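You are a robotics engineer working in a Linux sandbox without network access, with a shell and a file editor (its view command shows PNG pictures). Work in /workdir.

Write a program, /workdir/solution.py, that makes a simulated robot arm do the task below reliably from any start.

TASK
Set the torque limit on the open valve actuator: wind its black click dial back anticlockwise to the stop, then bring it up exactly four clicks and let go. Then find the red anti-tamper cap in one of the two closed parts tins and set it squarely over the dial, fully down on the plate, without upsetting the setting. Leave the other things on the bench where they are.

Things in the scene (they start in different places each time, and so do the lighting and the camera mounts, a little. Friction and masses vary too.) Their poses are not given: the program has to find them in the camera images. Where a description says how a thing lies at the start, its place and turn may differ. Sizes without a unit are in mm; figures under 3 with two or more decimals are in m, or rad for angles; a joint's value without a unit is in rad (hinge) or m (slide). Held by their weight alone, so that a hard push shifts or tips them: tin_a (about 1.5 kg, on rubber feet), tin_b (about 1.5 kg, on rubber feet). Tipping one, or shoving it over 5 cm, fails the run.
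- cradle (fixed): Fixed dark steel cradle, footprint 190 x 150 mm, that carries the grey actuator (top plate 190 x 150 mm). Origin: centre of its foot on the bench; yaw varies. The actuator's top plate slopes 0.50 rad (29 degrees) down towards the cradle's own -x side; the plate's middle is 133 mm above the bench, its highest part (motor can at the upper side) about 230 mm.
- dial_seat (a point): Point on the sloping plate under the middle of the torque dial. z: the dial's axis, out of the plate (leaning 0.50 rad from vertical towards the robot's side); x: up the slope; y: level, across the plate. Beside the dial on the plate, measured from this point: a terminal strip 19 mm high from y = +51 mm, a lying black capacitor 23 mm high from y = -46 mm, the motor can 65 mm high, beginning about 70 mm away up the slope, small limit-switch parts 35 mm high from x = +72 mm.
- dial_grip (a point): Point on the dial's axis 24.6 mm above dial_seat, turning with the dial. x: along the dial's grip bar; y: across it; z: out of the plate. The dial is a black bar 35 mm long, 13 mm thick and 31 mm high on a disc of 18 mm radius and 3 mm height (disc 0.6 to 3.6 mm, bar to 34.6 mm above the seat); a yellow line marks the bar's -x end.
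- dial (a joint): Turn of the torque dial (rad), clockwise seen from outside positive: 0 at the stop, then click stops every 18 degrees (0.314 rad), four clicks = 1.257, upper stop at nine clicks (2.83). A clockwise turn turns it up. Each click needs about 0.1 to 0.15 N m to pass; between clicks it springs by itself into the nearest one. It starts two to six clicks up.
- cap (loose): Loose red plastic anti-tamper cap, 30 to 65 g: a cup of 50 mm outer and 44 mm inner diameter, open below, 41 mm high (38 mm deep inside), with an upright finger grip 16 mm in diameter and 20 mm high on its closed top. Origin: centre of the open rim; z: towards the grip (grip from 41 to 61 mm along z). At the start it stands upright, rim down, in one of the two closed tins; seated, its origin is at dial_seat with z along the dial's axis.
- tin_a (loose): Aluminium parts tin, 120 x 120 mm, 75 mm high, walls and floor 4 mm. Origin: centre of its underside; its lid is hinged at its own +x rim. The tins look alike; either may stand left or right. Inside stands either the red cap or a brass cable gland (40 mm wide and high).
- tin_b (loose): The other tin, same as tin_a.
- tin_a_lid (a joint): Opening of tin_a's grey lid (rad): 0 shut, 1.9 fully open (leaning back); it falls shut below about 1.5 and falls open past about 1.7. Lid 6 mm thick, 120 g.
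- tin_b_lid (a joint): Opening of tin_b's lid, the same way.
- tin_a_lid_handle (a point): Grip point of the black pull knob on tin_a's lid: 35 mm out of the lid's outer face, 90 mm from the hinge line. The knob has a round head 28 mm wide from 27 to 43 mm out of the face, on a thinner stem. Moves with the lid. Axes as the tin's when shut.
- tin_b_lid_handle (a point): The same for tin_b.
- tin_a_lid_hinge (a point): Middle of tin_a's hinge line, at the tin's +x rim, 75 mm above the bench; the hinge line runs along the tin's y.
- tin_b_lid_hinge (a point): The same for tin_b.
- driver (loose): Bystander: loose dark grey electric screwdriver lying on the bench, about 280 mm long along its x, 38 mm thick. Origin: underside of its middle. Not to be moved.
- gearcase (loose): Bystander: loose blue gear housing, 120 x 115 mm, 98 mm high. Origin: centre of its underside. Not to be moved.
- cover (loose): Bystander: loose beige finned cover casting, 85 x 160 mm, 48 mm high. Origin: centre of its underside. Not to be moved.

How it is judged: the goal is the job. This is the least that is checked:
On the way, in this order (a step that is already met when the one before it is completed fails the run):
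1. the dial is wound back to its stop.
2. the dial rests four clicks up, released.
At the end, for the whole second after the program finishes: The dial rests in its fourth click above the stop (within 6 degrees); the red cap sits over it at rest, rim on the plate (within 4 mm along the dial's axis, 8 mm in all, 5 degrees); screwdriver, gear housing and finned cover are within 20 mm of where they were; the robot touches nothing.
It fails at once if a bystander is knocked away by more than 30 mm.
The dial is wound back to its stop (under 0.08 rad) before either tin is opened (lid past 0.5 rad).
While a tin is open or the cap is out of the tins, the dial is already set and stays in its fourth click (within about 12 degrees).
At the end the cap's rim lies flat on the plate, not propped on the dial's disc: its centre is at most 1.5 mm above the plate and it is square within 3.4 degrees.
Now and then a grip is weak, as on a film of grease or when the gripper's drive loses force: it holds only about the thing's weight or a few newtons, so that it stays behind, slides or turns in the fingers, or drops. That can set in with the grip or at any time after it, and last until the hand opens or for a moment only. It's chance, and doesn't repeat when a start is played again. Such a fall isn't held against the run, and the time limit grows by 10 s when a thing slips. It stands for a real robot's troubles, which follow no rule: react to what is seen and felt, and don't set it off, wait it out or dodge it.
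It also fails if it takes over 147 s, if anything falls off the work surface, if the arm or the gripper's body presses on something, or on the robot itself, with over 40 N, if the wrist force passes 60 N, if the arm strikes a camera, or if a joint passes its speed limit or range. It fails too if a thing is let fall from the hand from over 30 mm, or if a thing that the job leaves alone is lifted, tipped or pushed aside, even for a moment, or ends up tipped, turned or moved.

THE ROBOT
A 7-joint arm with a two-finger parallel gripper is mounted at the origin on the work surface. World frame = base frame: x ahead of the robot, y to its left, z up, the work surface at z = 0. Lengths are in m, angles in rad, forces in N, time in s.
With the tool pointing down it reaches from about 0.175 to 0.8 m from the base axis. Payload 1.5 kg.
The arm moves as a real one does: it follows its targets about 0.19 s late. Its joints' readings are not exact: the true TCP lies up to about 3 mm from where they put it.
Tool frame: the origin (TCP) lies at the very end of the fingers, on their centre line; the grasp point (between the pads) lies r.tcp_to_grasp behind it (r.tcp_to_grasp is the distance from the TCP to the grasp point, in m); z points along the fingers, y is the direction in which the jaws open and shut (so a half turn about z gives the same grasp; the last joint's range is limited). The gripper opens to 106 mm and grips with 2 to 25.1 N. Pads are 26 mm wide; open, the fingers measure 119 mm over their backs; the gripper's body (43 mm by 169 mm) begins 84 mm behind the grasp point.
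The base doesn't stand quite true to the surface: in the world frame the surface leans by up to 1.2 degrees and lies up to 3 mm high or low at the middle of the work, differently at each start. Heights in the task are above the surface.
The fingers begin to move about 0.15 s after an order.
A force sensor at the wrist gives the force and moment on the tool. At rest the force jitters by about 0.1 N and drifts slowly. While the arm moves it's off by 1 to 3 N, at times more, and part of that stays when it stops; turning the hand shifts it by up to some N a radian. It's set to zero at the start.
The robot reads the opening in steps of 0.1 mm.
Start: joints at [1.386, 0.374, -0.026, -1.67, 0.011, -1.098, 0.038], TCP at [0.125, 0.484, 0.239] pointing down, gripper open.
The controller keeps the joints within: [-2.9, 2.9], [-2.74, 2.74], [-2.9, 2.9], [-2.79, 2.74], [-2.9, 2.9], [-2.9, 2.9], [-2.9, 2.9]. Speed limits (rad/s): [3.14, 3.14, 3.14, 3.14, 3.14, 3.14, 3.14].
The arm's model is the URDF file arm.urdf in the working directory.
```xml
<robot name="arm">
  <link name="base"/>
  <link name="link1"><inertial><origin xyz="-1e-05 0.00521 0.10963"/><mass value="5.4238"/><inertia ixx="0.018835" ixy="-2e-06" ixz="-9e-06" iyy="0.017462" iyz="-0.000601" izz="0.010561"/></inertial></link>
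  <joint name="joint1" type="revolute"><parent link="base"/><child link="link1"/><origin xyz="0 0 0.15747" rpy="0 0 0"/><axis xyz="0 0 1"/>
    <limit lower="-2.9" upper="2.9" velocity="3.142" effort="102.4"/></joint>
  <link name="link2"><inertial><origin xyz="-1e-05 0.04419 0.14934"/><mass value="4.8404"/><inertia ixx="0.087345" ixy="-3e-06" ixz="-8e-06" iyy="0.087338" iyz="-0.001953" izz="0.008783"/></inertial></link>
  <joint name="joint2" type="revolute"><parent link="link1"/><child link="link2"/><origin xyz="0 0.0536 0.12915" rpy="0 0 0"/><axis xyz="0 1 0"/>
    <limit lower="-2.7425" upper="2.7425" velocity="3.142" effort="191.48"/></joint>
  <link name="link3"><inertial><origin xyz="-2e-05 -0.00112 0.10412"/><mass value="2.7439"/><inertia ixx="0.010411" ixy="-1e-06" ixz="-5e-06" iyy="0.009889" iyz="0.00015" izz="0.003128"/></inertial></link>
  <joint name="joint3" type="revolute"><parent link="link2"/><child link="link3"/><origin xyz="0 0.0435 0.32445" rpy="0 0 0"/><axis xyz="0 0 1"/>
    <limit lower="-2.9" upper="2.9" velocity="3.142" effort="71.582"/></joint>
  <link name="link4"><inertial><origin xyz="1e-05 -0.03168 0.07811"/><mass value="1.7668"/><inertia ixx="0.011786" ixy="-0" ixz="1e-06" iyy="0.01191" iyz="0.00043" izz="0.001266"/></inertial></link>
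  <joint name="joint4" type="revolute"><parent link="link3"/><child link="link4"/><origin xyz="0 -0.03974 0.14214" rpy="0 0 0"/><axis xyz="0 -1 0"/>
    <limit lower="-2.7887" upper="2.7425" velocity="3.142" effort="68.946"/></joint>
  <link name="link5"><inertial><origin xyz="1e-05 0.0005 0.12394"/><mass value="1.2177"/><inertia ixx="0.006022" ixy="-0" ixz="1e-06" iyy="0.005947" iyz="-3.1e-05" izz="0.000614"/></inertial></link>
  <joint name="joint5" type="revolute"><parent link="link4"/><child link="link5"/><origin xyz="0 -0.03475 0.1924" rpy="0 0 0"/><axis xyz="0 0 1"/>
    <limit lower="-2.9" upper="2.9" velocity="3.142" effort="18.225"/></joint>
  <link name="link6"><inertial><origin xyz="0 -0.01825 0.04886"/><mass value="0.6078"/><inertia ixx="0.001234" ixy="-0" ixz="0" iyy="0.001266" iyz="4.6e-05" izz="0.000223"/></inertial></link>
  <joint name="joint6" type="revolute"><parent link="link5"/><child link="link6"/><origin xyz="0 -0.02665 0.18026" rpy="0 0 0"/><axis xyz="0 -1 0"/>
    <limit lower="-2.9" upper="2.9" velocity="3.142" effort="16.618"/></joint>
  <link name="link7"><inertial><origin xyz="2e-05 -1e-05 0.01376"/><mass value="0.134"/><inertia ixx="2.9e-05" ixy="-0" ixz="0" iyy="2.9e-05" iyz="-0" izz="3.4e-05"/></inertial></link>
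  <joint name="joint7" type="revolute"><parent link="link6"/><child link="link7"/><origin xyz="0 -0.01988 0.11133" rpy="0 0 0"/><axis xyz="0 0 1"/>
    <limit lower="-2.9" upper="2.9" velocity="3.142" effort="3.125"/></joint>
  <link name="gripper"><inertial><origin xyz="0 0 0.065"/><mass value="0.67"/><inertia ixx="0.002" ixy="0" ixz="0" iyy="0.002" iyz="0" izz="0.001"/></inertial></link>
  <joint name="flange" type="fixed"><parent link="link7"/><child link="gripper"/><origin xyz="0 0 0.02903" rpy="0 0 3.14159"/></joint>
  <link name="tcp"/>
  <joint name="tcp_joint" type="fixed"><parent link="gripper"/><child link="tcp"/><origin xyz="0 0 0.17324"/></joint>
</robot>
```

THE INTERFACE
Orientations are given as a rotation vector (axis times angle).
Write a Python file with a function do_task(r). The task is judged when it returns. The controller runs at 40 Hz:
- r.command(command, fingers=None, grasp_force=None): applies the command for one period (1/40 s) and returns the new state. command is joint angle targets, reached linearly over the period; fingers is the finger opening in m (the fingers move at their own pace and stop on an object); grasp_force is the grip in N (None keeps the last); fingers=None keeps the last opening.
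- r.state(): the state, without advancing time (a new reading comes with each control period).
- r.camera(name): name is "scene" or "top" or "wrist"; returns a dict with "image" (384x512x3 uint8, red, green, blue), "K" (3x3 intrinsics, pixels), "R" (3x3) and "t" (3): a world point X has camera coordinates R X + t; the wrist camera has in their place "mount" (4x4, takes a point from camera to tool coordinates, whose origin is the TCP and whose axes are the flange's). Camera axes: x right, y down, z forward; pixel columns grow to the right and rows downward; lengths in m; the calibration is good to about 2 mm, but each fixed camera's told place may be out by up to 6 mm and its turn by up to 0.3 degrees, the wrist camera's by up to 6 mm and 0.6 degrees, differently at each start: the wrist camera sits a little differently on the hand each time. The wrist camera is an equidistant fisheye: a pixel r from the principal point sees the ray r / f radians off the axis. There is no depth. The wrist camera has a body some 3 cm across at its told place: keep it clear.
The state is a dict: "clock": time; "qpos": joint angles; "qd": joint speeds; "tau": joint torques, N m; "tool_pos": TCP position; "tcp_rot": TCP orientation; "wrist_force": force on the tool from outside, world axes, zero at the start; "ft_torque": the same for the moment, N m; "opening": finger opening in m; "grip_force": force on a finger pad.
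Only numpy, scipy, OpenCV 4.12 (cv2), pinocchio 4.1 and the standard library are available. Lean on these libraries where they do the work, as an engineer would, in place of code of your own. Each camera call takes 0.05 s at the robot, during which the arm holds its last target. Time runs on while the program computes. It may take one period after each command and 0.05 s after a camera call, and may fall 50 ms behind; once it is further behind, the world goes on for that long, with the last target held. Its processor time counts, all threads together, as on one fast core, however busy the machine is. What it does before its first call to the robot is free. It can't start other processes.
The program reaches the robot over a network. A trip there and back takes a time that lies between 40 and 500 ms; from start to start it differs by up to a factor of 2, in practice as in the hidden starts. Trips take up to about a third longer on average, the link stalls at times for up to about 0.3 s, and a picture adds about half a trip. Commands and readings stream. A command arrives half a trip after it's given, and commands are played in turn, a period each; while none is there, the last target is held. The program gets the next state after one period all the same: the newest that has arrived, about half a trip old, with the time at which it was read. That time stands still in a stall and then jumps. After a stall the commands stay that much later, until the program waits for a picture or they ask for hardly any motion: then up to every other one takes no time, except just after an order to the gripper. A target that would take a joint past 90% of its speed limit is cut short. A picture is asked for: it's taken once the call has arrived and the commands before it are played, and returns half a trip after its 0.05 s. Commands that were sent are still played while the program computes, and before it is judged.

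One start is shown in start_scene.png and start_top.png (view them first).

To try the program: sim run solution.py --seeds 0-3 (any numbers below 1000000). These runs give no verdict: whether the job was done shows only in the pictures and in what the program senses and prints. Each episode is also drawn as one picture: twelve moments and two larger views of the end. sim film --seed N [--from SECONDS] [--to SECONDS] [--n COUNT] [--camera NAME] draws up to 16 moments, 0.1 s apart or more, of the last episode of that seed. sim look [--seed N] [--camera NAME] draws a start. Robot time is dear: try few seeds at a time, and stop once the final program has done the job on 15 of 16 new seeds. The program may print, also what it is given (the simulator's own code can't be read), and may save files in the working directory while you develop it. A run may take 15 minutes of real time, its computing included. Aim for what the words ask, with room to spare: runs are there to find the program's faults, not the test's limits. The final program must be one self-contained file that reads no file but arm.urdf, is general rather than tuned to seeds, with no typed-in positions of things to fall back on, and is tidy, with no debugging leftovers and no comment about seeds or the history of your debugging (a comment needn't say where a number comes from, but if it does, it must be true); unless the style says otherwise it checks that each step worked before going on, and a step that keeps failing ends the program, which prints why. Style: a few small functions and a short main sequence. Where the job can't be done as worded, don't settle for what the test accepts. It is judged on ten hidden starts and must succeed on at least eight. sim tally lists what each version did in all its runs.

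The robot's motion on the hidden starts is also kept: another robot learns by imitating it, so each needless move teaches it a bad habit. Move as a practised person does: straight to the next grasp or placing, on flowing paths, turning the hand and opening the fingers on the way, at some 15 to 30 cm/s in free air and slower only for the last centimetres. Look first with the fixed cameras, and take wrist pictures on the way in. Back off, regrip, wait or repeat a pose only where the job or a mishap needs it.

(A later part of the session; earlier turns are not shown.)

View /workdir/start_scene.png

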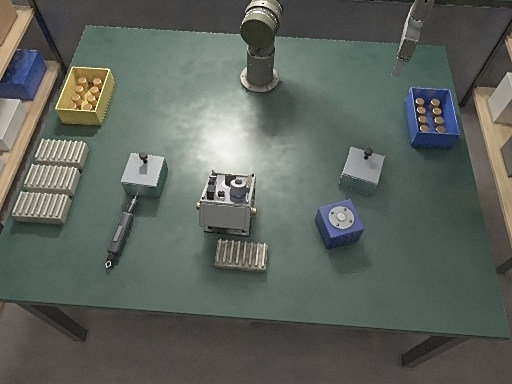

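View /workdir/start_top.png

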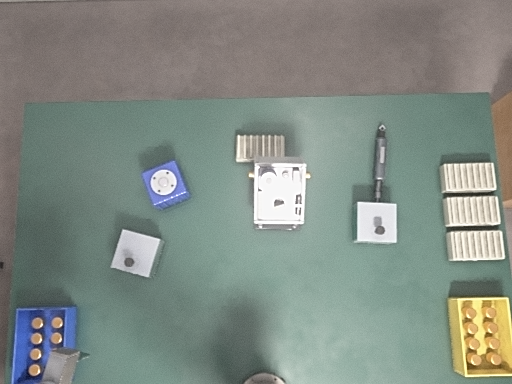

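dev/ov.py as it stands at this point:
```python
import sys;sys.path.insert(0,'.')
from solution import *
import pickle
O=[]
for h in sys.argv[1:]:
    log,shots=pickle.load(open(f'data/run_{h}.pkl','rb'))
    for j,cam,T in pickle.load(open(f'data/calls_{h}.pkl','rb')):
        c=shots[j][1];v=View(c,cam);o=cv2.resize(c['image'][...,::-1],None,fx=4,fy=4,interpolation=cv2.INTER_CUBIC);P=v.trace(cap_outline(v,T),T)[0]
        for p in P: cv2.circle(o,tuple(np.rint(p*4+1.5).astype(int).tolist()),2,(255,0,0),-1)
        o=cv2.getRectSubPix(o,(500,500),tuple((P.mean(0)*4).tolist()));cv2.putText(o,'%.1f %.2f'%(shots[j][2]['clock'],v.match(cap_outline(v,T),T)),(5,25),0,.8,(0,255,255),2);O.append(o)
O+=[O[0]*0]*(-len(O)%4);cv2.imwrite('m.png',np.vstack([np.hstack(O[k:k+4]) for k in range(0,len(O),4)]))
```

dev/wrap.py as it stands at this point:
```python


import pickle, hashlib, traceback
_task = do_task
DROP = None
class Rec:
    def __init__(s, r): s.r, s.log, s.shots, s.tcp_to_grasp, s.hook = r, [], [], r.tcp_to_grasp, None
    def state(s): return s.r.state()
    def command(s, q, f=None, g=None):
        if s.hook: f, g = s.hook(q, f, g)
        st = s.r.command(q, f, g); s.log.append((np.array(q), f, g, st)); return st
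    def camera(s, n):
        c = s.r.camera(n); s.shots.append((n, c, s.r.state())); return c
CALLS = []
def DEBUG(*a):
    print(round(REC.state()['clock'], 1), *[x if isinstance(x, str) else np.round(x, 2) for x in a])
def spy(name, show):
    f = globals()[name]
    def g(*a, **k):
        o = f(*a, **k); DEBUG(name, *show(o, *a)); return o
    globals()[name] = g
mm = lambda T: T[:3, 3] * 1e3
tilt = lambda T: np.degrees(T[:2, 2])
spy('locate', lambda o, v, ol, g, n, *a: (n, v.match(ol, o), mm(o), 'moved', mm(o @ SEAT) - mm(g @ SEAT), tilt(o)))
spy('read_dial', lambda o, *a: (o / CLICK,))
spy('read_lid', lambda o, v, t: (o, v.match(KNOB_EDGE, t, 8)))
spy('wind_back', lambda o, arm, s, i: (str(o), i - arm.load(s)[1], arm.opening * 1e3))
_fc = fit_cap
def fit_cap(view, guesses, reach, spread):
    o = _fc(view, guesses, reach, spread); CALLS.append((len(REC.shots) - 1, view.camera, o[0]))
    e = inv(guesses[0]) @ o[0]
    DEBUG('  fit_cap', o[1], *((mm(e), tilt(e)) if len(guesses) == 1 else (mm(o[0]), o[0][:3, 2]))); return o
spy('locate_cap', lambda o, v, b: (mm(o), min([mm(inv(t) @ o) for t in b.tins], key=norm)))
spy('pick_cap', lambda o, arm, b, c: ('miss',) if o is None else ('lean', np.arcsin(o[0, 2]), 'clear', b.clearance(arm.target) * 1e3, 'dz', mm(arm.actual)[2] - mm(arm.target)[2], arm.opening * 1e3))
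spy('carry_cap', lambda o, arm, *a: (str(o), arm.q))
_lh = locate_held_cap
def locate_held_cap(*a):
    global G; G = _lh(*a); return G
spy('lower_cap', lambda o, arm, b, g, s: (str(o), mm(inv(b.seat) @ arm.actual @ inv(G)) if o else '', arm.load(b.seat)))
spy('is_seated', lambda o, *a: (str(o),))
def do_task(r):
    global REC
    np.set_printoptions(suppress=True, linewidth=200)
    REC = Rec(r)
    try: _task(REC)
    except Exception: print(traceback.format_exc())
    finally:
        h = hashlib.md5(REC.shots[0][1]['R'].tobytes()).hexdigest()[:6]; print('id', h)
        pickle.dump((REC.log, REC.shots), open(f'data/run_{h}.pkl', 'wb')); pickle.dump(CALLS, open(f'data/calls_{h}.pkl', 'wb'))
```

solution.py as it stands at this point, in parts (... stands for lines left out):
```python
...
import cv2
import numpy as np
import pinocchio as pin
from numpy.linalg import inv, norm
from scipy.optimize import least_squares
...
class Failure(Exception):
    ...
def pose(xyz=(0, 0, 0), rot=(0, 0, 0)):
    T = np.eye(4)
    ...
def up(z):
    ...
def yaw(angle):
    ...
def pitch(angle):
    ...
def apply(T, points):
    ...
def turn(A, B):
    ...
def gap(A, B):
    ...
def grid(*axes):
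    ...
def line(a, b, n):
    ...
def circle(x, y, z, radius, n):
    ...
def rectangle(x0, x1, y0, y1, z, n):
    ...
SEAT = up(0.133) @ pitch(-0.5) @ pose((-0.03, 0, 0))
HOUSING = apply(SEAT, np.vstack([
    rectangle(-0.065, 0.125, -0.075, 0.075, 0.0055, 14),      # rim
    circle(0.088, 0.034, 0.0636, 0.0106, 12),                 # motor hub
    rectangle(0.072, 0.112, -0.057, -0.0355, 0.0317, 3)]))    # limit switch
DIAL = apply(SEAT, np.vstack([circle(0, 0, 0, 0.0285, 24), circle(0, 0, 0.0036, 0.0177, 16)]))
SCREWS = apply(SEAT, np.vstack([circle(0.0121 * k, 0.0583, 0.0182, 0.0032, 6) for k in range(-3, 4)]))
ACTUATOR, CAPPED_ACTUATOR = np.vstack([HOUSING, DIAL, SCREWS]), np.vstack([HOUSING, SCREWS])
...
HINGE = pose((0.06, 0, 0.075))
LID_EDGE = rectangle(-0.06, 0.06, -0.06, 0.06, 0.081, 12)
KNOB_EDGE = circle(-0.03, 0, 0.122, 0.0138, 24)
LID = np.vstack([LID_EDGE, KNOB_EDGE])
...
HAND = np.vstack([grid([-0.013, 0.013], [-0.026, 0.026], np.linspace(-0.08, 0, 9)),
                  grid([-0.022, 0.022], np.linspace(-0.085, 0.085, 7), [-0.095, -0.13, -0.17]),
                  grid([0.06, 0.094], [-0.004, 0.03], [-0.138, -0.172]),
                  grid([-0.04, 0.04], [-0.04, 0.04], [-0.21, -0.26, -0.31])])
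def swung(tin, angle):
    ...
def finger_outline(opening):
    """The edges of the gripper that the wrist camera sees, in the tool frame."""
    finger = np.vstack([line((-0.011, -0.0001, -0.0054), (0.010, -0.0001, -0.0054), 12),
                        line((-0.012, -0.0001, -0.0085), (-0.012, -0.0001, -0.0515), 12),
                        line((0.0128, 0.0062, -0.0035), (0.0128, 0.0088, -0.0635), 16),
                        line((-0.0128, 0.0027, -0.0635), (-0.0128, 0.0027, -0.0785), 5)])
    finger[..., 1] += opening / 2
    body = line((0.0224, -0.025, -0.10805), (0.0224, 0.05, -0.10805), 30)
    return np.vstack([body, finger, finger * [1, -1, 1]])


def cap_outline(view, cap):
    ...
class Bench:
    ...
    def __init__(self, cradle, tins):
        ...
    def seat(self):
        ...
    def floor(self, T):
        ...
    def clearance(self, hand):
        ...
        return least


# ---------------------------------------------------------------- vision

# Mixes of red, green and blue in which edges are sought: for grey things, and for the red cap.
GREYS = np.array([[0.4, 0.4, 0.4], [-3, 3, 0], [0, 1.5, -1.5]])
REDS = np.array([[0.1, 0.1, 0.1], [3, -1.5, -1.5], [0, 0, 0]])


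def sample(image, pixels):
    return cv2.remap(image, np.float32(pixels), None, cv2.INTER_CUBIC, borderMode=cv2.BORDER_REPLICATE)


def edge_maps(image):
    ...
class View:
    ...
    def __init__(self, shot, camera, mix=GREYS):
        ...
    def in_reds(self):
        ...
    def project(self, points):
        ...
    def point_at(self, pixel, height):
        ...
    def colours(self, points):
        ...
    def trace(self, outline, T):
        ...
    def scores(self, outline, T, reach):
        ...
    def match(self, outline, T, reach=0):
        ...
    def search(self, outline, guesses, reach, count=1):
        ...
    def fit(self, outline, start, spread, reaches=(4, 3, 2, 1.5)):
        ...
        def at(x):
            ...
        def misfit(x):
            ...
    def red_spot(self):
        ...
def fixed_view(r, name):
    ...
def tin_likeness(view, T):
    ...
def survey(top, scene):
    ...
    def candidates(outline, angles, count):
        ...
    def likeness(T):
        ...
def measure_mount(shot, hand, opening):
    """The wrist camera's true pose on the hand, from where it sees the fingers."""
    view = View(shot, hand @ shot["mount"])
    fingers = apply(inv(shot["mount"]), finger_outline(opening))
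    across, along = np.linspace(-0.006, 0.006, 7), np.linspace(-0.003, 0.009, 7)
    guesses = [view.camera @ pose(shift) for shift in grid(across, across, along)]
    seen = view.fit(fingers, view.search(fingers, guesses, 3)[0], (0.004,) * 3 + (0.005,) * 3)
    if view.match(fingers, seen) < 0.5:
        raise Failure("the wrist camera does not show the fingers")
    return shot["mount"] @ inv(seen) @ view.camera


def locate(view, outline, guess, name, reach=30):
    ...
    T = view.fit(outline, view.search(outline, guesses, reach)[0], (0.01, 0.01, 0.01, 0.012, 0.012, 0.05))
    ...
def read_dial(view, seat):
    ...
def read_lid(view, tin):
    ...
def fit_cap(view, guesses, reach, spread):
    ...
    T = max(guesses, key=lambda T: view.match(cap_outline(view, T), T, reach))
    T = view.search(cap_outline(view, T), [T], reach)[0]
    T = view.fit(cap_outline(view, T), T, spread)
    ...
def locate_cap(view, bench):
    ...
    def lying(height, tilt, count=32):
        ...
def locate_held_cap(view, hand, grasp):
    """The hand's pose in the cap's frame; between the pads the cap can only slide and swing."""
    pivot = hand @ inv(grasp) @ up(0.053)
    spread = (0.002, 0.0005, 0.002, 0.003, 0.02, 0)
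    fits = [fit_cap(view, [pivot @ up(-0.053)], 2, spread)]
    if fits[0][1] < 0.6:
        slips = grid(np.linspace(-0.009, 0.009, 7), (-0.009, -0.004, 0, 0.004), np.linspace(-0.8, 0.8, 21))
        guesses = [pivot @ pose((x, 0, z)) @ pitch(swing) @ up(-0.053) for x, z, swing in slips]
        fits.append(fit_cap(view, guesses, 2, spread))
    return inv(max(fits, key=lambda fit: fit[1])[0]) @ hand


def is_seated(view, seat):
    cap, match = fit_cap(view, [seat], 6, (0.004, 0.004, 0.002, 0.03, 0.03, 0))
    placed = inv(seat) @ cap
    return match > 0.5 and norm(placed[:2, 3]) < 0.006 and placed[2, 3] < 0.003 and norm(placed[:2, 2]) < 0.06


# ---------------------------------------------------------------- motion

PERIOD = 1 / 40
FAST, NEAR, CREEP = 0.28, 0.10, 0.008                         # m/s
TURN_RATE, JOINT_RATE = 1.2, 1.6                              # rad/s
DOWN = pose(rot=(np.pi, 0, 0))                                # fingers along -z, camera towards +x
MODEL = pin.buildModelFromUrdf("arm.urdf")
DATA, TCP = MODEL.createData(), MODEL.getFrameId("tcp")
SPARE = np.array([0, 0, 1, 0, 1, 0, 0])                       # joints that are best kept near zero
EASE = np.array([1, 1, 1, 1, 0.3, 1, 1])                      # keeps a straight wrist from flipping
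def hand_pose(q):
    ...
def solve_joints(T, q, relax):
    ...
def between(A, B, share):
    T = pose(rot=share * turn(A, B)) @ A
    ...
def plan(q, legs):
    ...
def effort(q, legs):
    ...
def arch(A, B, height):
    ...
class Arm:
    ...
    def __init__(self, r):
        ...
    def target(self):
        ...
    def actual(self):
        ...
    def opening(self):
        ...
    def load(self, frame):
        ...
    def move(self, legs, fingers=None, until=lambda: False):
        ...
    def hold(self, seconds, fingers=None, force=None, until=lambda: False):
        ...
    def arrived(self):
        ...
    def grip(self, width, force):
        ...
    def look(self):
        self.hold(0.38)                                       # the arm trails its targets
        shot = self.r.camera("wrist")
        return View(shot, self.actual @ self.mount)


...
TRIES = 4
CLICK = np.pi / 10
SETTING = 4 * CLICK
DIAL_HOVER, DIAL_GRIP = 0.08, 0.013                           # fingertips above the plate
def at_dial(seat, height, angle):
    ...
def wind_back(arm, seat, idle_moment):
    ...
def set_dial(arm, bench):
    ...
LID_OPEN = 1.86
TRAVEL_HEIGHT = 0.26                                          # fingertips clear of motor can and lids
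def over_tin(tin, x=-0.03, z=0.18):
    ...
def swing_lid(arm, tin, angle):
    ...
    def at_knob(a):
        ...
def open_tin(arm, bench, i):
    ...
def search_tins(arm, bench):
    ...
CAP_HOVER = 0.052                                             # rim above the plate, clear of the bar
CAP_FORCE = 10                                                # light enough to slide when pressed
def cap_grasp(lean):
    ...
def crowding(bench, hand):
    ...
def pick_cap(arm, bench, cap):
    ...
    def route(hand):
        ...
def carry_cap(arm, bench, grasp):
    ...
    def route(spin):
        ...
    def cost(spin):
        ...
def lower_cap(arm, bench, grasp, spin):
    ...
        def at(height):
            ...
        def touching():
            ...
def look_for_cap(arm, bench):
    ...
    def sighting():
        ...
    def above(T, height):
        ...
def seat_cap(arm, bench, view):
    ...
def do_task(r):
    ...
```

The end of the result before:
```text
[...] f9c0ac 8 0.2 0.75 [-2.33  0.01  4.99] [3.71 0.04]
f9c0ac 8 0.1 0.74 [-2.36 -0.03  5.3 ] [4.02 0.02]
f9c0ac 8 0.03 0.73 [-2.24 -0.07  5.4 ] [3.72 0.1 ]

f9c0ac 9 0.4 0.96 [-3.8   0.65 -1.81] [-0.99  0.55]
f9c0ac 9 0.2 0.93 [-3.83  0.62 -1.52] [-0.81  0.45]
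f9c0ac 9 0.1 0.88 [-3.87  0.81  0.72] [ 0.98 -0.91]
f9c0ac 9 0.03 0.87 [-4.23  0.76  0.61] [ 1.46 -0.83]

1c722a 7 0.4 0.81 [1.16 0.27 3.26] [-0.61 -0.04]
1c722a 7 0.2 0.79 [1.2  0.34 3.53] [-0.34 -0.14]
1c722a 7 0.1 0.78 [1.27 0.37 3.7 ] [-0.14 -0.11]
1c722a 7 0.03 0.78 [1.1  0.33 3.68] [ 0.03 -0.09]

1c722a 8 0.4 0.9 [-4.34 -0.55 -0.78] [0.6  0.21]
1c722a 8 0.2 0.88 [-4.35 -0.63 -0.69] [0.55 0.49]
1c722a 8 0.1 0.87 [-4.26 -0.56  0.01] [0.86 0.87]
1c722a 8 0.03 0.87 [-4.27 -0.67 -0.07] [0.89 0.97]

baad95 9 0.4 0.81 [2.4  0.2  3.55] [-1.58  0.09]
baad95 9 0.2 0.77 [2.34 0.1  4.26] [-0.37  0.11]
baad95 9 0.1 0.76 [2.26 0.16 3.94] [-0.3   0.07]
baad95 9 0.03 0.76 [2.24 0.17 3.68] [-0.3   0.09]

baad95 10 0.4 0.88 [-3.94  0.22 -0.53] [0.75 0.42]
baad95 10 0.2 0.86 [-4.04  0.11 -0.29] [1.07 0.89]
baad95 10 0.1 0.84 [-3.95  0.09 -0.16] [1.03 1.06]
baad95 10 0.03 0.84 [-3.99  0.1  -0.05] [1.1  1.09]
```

```bash
cd /workdir; python3 - <<'E'
s=open('solution.py').read()
s=s.replace("REDS = np.array([[0.1, 0.1, 0.1]","REDS = np.array([[0.2, 0.2, 0.2]")
a=s.index("    pivot = hand @ inv(grasp)");b=s.index("def is_seated")
s=s[:a]+'''    def slipped(swing, reach):
        slips = grid((-0.008, -0.004, 0, 0.004), np.arange(-swing, swing + 0.01, 0.05))
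        guesses = [hand @ inv(grasp) @ up(0.053 + z) @ pitch(a) @ up(-0.053) for z, a in slips]
        return fit_cap(view, guesses, reach, (0.003, 0.001, 0.003, 0.005, 0.05, 0))

    fits = [slipped(0.2, 5)]
    if fits[0][1] < 0.65:
        fits.append(slipped(0.9, 15))
    cap, match = max(fits, key=lambda fit: fit[1])
    if match < 0.35:
        raise Failure("cannot tell how the cap sits in the fingers")
    return inv(cap) @ hand


'''+s[b:]
open('solution.py','w').write(s)
s=open('dev/wrap.py').read()
s=s.replace("global G; G = _lh(*a); return G","global G; G = _lh(*a); e = a[2] @ inv(G); DEBUG('held', mm(e), tilt(e)); return G")
s=s.replace("        h = hashlib","""        g = 0; weak = []
        for q, f, gg, st in REC.log:
            g = gg or g
            if 0.5 < st['grip_force'] < 0.75 * g: weak.append(round(st['clock'], 1))
        if len(weak) > 8: print('weak', sorted(set(weak)))
        h = hashlib""")
open('dev/wrap.py','w').write(s)
E
cat solution.py dev/wrap.py > try.py; sim run try.py --seeds 5-8
```

```text
seed 5: ran (37.21 s, 0.82 s of it while the program computed)
  peaks (forces smoothed over 0.04 s; joint_speed as a share of its limit): {'wrist_N': 21.75, 'joint_speed': 0.42}
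  printed:
    6.7 locate actuator 0.69 [479.39  79.08   3.74] moved [0.32 1.46 3.9 ] [ 0.05 -1.06]
    6.7 read_dial 5.95
    11.6 wind_back True 0.56 13.46
    15.4 locate actuator 0.68 [479.31  79.48   4.1 ] moved [-0.02  0.29  0.37] [ 0.09 -1.1 ]
    15.4 read_dial 3.95
    18.3 locate tin 0.88 [595.46 272.18   2.99] moved [-0.77  2.12  2.86] [-0.43 -0.56]
    24.7 read_lid 1.9 0.27
    24.7   fit_cap 0.86 [ 1.   -0.19  0.25] [0. 0.]
    24.7 locate_cap [593.17 271.19   7.24] [-1.92 -1.5   4.28]
    26.6 pick_cap lean 0.08 clear 17.42 dz 0.92 15.62
    29.1 carry_cap 1.3463968515384828 [ 1.15  0.27 -0.71 -2.27 -0.47 -0.27 -0.11]
    30.2 locate actuator 0.81 [478.12  79.49   2.42] moved [-1.44 -0.44 -1.71] [-0.02 -1.27]
    30.3   fit_cap 0.77 [429.9   93.63 172.08] [-0.44  0.15  0.89]
    30.3 held [0.47 0.56 2.92] [ 1.17 -0.3 ]
    33.2 lower_cap True [0.13 0.84 1.4 ] [5.91 0.07]
    35.6 locate actuator 0.81 [479.14  80.13   4.21] moved [0.81 0.36 1.76] [-0.13 -1.44]
    35.6   fit_cap 0.95 [-4.03 -0.37 -0.51] [0.46 0.24]
    35.6 is_seated True
    Done: the dial is at four clicks and the cap is seated.
    id a7cf47
seed 6: ran (47.38 s, 0.81 s of it while the program computed)
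  peaks (forces smoothed over 0.04 s; joint_speed as a share of its limit): {'wrist_N': 19.44, 'joint_speed': 0.5}
  printed:
    6.8 locate actuator 0.64 [ 632.28 -123.03    5.83] moved [0.56 3.79 6.18] [ 0.74 -0.35]
    6.8 read_dial 5.95
    11.7 wind_back True 0.63 13.46
    15.4 locate actuator 0.66 [ 631.65 -122.47    6.28] moved [-0.53  0.62  0.46] [ 0.79 -0.3 ]
    15.4 read_dial 3.98
    18.7 locate tin 0.91 [ 370.86 -253.27    5.57] moved [1.95 4.57 5.74] [ 0.56 -0.22]
    24.8 read_lid 1.9 0.27
    28.5 locate tin 0.89 [466.27 281.47   6.3 ] moved [2.76 4.65 6.43] [ 0.33 -0.28]
    34.6 read_lid 1.9 0.28
    34.6   fit_cap 0.88 [ 1.51 -0.25  0.01] [0. 0.]
    34.6 locate_cap [475.13 290.16  10.31] [10.    7.33  4.02]
    36.6 pick_cap lean 0.16 clear 21.99 dz 0.58 15.49
    39.5 carry_cap 5.8343863566667595 [-0.03  0.32 -0.13 -2.07  0.   -0.13  0.42]
    40.5 locate actuator 0.8 [ 631.53 -122.01    4.99] moved [-0.33  0.23 -1.33] [ 0.69 -0.4 ]
    40.6   fit_cap 0.79 [ 581.7  -117.58  173.72] [-0.45  0.03  0.89]
    40.6 held [-0.31  0.05  2.29] [ 1.31 -0.1 ]
    43.5 lower_cap True [ 0.37 -0.1   0.98] [5.68 0.11]
    45.8 locate actuator 0.77 [ 630.89 -122.34    5.91] moved [-0.4  -0.14  0.97] [ 0.81 -0.33]
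    45.8   fit_cap 0.94 [-5.32  0.72 -0.37] [ 2.74 -1.72]
    45.8 is_seated True
    Done: the dial is at four clicks and the cap is seated.
    id ac56b5
seed 7: ran (33.92 s, 0.82 s of it while the program computed)
  peaks (forces smoothed over 0.04 s; joint_speed as a share of its limit): {'wrist_N': 21.06, 'joint_speed': 0.37}
  printed:
    6.0 locate actuator 0.72 [587.26 -26.18   4.37] moved [0.95 2.13 4.11] [-0.41 -0.66]
    6.0 read_dial 4.93
    9.9 wind_back True 0.58 13.46
    13.4 locate actuator 0.72 [586.25 -24.97   4.65] moved [-1.23  0.82  0.2 ] [-0.52 -0.83]
    13.4 read_dial 3.98
    16.2 locate tin 0.89 [ 445.44 -314.95   -3.67] moved [-0.04  0.08 -4.04] [-0.81 -0.62]
    22.0 read_lid 1.9 0.32
    22.0   fit_cap 0.91 [ 1.16 -0.74 -1.15] [0. 0.]
    22.0 locate_cap [ 439.87 -320.16   -0.82] [-5.26 -5.46  2.98]
    23.9 pick_cap lean 0.08 clear 18.32 dz 0.58 15.62
    26.4 carry_cap 5.385587406153931 [-0.35  0.16  0.25 -2.18  0.36 -0.28  0.25]
    27.4 locate actuator 0.65 [586.49 -25.41   2.9 ] moved [ 0.28  0.11 -1.71] [-0.49 -0.61]
    27.5   fit_cap 0.74 [534.82 -39.81 170.29] [-0.48 -0.12  0.87]
    27.5 held [0.48 0.35 1.37] [-0.32 -0.1 ]
    30.2 lower_cap True [ 0.19 -0.14  0.68] [ 6.36 -0.03]
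    32.4 locate actuator 0.7 [586.91 -26.12   4.59] moved [ 0.16 -0.44  1.65] [-0.62 -0.48]
    32.4   fit_cap 0.81 [-4.28  0.33  0.25] [ 0.54 -0.67]
    32.4 is_seated True
    Done: the dial is at four clicks and the cap is seated.
    id f79e26
seed 8: ran (44.97 s, 0.8 s of it while the program computed)
  peaks (forces smoothed over 0.04 s; joint_speed as a share of its limit): {'wrist_N': 21.76, 'joint_speed': 0.37}
  printed:
    6.1 locate actuator 0.73 [510.24   5.31   4.31] moved [-1.08  3.42  4.53] [0.47 0.07]
    6.1 read_dial 2.96
    9.8 wind_back True 0.67 13.46
    13.4 locate actuator 0.74 [508.85   6.04   4.89] moved [-1.25  0.24  0.59] [ 0.53 -0.1 ]
    13.4 read_dial 3.98
    16.1 locate tin 0.88 [ 429.78 -256.75    2.56] moved [0.37 3.68 2.55] [0.06 0.28]
    22.1 read_lid 1.9 0.27
    26.1 locate tin 0.91 [380.76 418.44   2.11] moved [-2.93  4.16  2.2 ] [0.18 0.11]
    32.3 read_lid 1.9 0.34
    32.3   fit_cap 0.85 [ 1.48 -0.46 -0.7 ] [0. 0.]
    32.3 locate_cap [370.26 422.39   5.41] [-8.5   7.34  3.28]
    34.2 pick_cap lean 0.0 clear 12.59 dz 0.78 15.62
    37.1 carry_cap 4.936788455641103 [-0.03  0.09 -0.06 -2.22  0.43 -0.39  0.67]
    38.3 locate actuator 0.62 [508.63   5.49   2.81] moved [ 0.11 -0.31 -2.  ] [0.69 0.  ]
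    38.3   fit_cap 0.77 [460.01  -6.58 171.53] [-0.45 -0.12  0.88]
    38.3 held [0.69 0.04 1.79] [ 0.72 -0.06]
    41.1 lower_cap True [-0.22 -0.16  0.94] [ 5.46 -0.  ]
    43.4 locate actuator 0.76 [509.29   5.5    5.18] moved [0.48 0.26 2.35] [0.6  0.11]
    43.4   fit_cap 0.96 [-3.59  0.07 -0.61] [-0.26 -0.33]
    43.4 is_seated True
    Done: the dial is at four clicks and the cap is seated.
    id 42f917
seed 5 drawn, picture: /workdir/pics/film_25_5.png
seed 6 drawn, picture: /workdir/pics/film_25_6.png
seed 7 drawn, picture: /workdir/pics/film_25_7.png
seed 8 drawn, picture: /workdir/pics/film_25_8.png
4 run
```

```bash
cd /workdir; python3 dev/ov.py ac56b5 a7cf47 f79e26 42f917
```

View /workdir/m.png

View /workdir/pics/film_25_6.png

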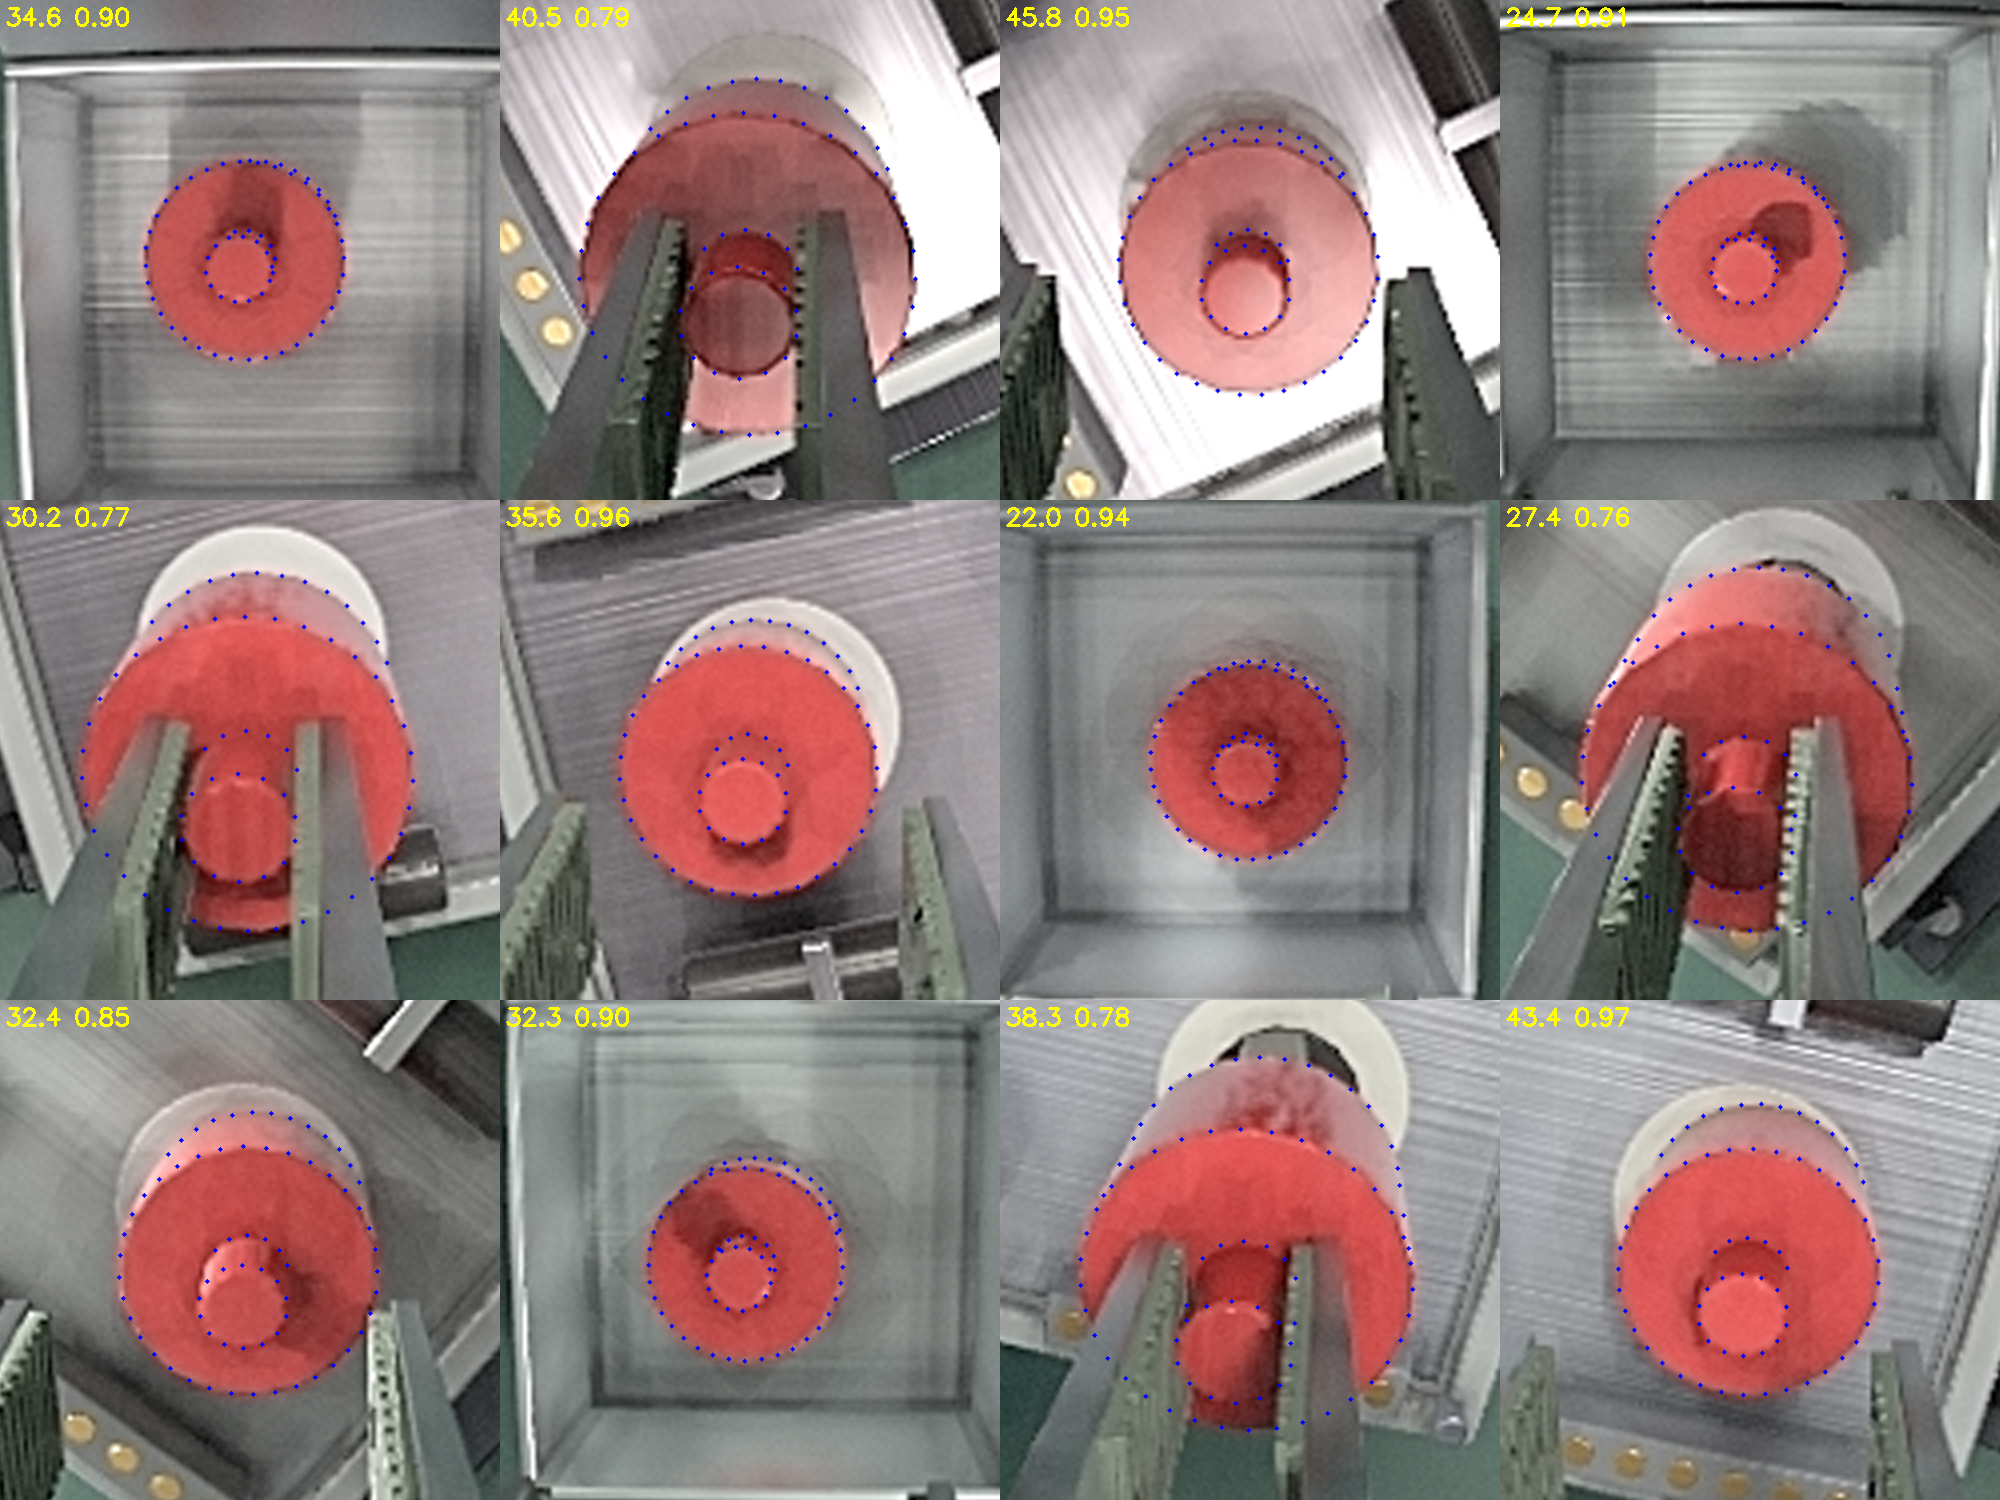

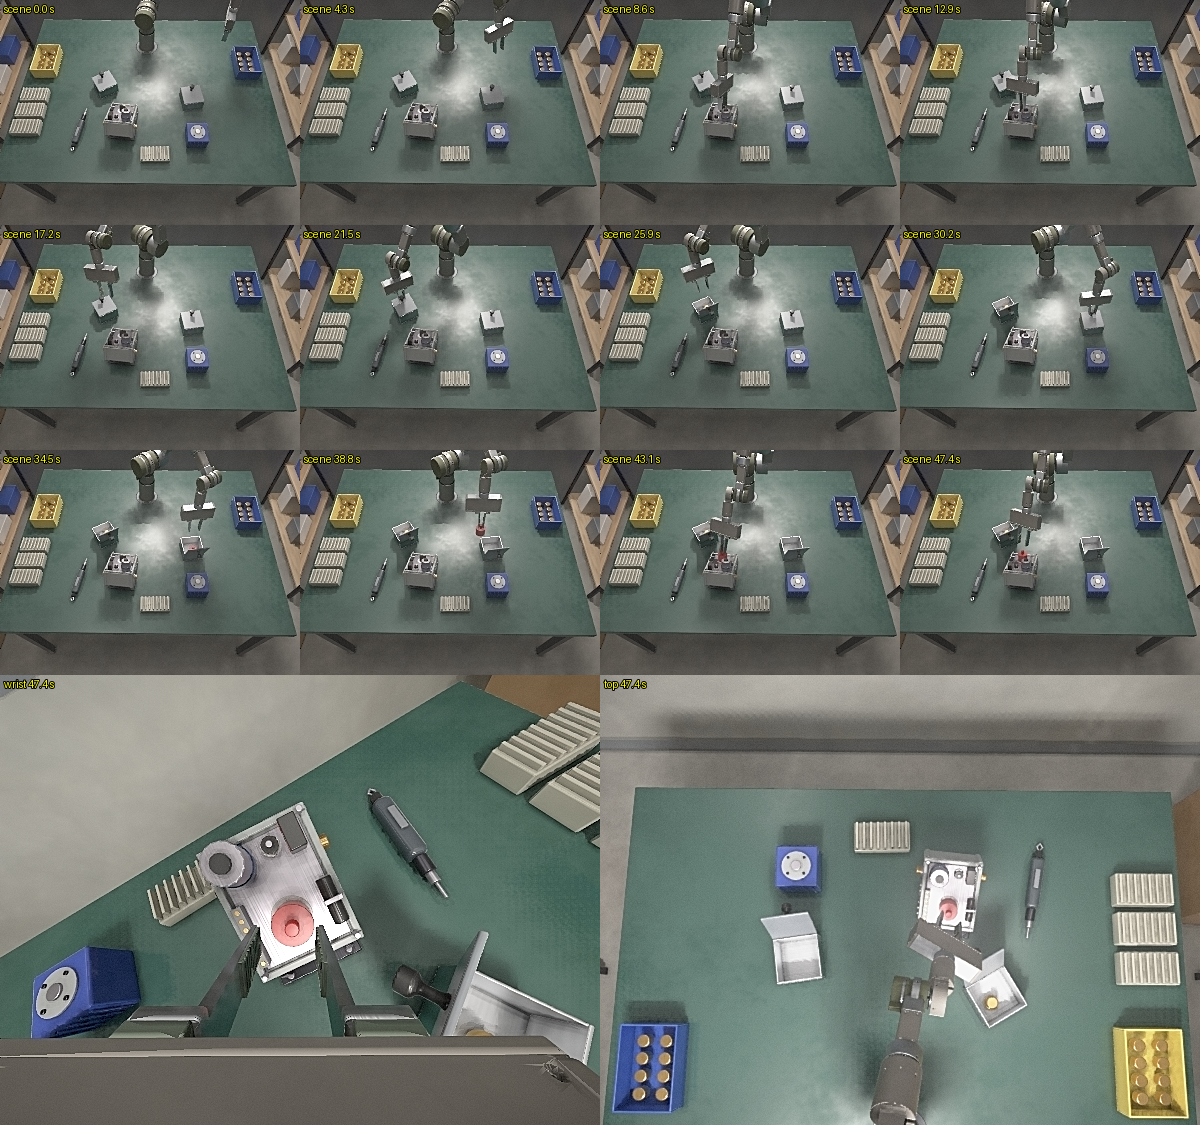

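```bash
cd /workdir; python3 - <<'E'
s=open('solution.py').read()
s=s.replace("REDS = np.array([[0.2, 0.2, 0.2]","REDS = np.array([[0.3, 0.3, 0.3]")
a=s.index("def is_seated");b=s.index("# ---------------------------------------------------------------- motion")
s=s[:a]+'''def is_seated(view, seat):
    """Flat on the plate, the cup's top is within 4 mm of the axis; propped on the disc, 7 or more."""
    cap, match = fit_cap(view, [seat], 6, (0.004, 0.004, 0.002, 0.02, 0.02, 0))
    top = apply(inv(seat) @ cap, (0, 0, 0.041))
    return match > 0.55 and norm(top[:2]) < 0.006 and top[2] < 0.0445


'''+s[b:]
for o,n in (("-0.0054","-0.0034"),("-0.0085)","-0.0065)"),("-0.0515","-0.0495"),("0.0062, -0.0035","0.0062, -0.0015"),("-0.0635","-0.0615"),("-0.0785","-0.0765"),("-0.10805","-0.10605")): 
    assert o in s; s=s.replace(o,n)
s=s.replace('''    across, along = np.linspace(-0.006, 0.006, 7), np.linspace(-0.003, 0.009, 7)
    guesses = [view.camera @ pose(shift) for shift in grid(across, across, along)]''','''    steps = np.linspace(-0.007, 0.007, 8)
    guesses = [view.camera @ pose(shift) for shift in grid(steps, steps, steps)]''').replace("self.hold(0.38) ","self.hold(0.45) ")
open('solution.py','w').write(s)
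E
python3 dev/t13.py | head -1
cat > dev/fault1.py <<'E'

# injected faults: weak dial grip, lost lid, cap left behind
_grip = Arm.grip; SEEN = []
def grip(self, width, force):
    first = width not in SEEN; SEEN.append(width)
    if first and width == 0.013: DEBUG('FAULT weak dial'); return _grip(self, width, 3)
    ok = _grip(self, width, force)
    if first:
        n = [0]; at = 32 if width == 0.028 else 2; DEBUG('FAULT slip')
        def hook(q, f, g):
            n[0] += 1
            if n[0] == at: return width + 0.012, g
            if n[0] == at + 22: REC.hook = None; return 0, g
            return f, g
        REC.hook = hook
    return ok
Arm.grip = grip
E
cat solution.py dev/wrap.py dev/fault1.py > try.py; sim run try.py --seeds 9
```

```text
[ 0.75  0.14 -1.59] [0.15 0.07 0.09] [0.44 0.18 0.33]
seed 9: ran (83.48 s, 1.48 s of it while the program computed)
  peaks (forces smoothed over 0.04 s; joint_speed as a share of its limit): {'wrist_N': 23.03, 'joint_speed': 0.45}
  printed:
    6.8 locate actuator 0.67 [ 504.91 -155.09    3.8 ] moved [-6.38 -2.53  4.17] [0.83 0.61]
    6.8 read_dial 2.9
    7.8 FAULT weak dial
    11.5 wind_back False 0.12 23.11
    14.8 locate actuator 0.66 [ 504.99 -154.2     3.64] moved [ 0.13  0.61 -0.15] [0.86 0.48]
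    14.8 read_dial 0.95
    18.7 wind_back True 0.69 13.59
    22.5 locate actuator 0.67 [ 504.44 -154.42    4.23] moved [-0.25 -0.21  0.65] [1.   0.52]
    22.5 read_dial 3.85
    25.2 locate tin 0.87 [ 412.19 -328.86    3.43] moved [-5.05 -0.97  3.37] [0.06 0.61]
    27.0 FAULT slip
    31.6 read_lid 0 0.86
    31.6 locate tin 0.88 [ 411.34 -328.36    3.41] moved [-0.36 -0.01  0.12] [0.3  0.37]
    38.0 read_lid 1.9 0.24
    41.9 locate tin 0.84 [424.86 255.79  -1.83] moved [-8.3   0.13 -1.86] [-0.05  0.72]
    48.2 read_lid 1.9 0.28
    48.2   fit_cap 0.87 [0.96 0.18 0.81] [0. 0.]
    48.2 locate_cap [433.64 259.06   2.98] [8.87 2.93 4.84]
    50.2 FAULT slip
    50.2 pick_cap lean 0.16 clear 22.03 dz 0.71 15.62
    51.7 carry_cap None [ 0.65  0.13 -0.24 -1.9  -0.09 -0.85  0.83]
    55.4   fit_cap 0.85 [0.72 0.98 0.15] [0. 0.]
    55.4 locate_cap [433.96 259.78   2.32] [9.22 3.65 4.19]
    57.5 pick_cap lean 0.16 clear 17.64 dz 0.59 15.62
    60.4 carry_cap 4.936788455641103 [-0.18  0.13 -0.13 -2.25  0.1  -0.22  0.96]
    61.6 locate actuator 0.64 [ 505.02 -153.87    3.57] moved [ 0.12  0.26 -0.76] [0.78 0.37]
    61.6   fit_cap 0.65 [ 454.7  -153.45  171.91] [-0.46 -0.02  0.89]
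    61.8   fit_cap 0.65 [ 454.7  -153.45  171.91] [-0.46 -0.02  0.89]
    61.8 held [-0.96 -0.02  2.62] [0.62 0.12]
    64.8 lower_cap True [ 0.1  -0.12  0.94] [ 7.85 -0.  ]
    67.2 locate actuator 0.79 [ 505.09 -154.18    4.57] moved [0.22 0.19 1.03] [0.85 0.6 ]
    67.2   fit_cap 0.81 [-6.23  2.04 -1.6 ] [-0.12 -3.64]
    67.2 is_seated False
    71.0   fit_cap 0.64 [-12.34 -10.41   1.13] [0. 0.]
    71.0   fit_cap 0.57 [ 463.99 -162.58   27.42] [-0.97  0.25  0.05]
    71.0   fit_cap 0.76 [ 447.65 -134.92   65.35] [-0.29 -0.71 -0.64]
    71.1   fit_cap 0.74 [ 453.36 -143.64   86.82] [-0.04 -0.28  0.96]
    71.2   fit_cap 0.88 [ 477.06 -155.38  123.13] [-0.51  0.    0.86]
    71.2   fit_cap 0.76 [ 487.13 -153.87  131.37] [-0.69 -0.03  0.73]
    71.3   fit_cap 0.59 [ 450.16 -155.02  140.79] [ 0.9  -0.01  0.44]
    71.4   fit_cap 0.6 [ 472.08 -135.42  167.42] [ 0.   -1.   -0.09]
    71.4 locate_cap [ 477.06 -155.38  123.13] [  9.41 183.85 121.17]
    73.5 pick_cap lean 0.0 clear 25.2 dz 0.86 15.62
    74.6 carry_cap 0.0 [-0.73  0.07  0.33 -2.23  0.42 -0.43 -0.79]
    76.0 locate actuator 0.81 [ 505.48 -154.3     4.71] moved [-0.28 -1.22  0.  ] [0.53 0.14]
    76.0   fit_cap 0.71 [ 447.56 -154.19  162.4 ] [-0.33  0.    0.95]
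    76.0 held [-11.     0.09  -2.25] [8.71 0.24]
    79.3 lower_cap True [ 0.3   0.31 -0.15] [5.49 0.06]
    81.8 locate actuator 0.77 [ 505.07 -154.58    4.03] moved [-0.43 -0.28 -0.69] [0.52 0.14]
    81.8   fit_cap 0.87 [-3.97 -0.41 -0.72] [0.31 0.84]
    81.8 is_seated True
    Done: the dial is at four clicks and the cap is seated.
    weak [10.3, 12.1, 17.1, 35.9, 46.2, 50.2, 57.5, 65.4, 65.5, 65.6, 65.7, 65.8, 73.5]
    id cef48a
seed 9 drawn, picture: /workdir/pics/film_26_9.png
1 run
```

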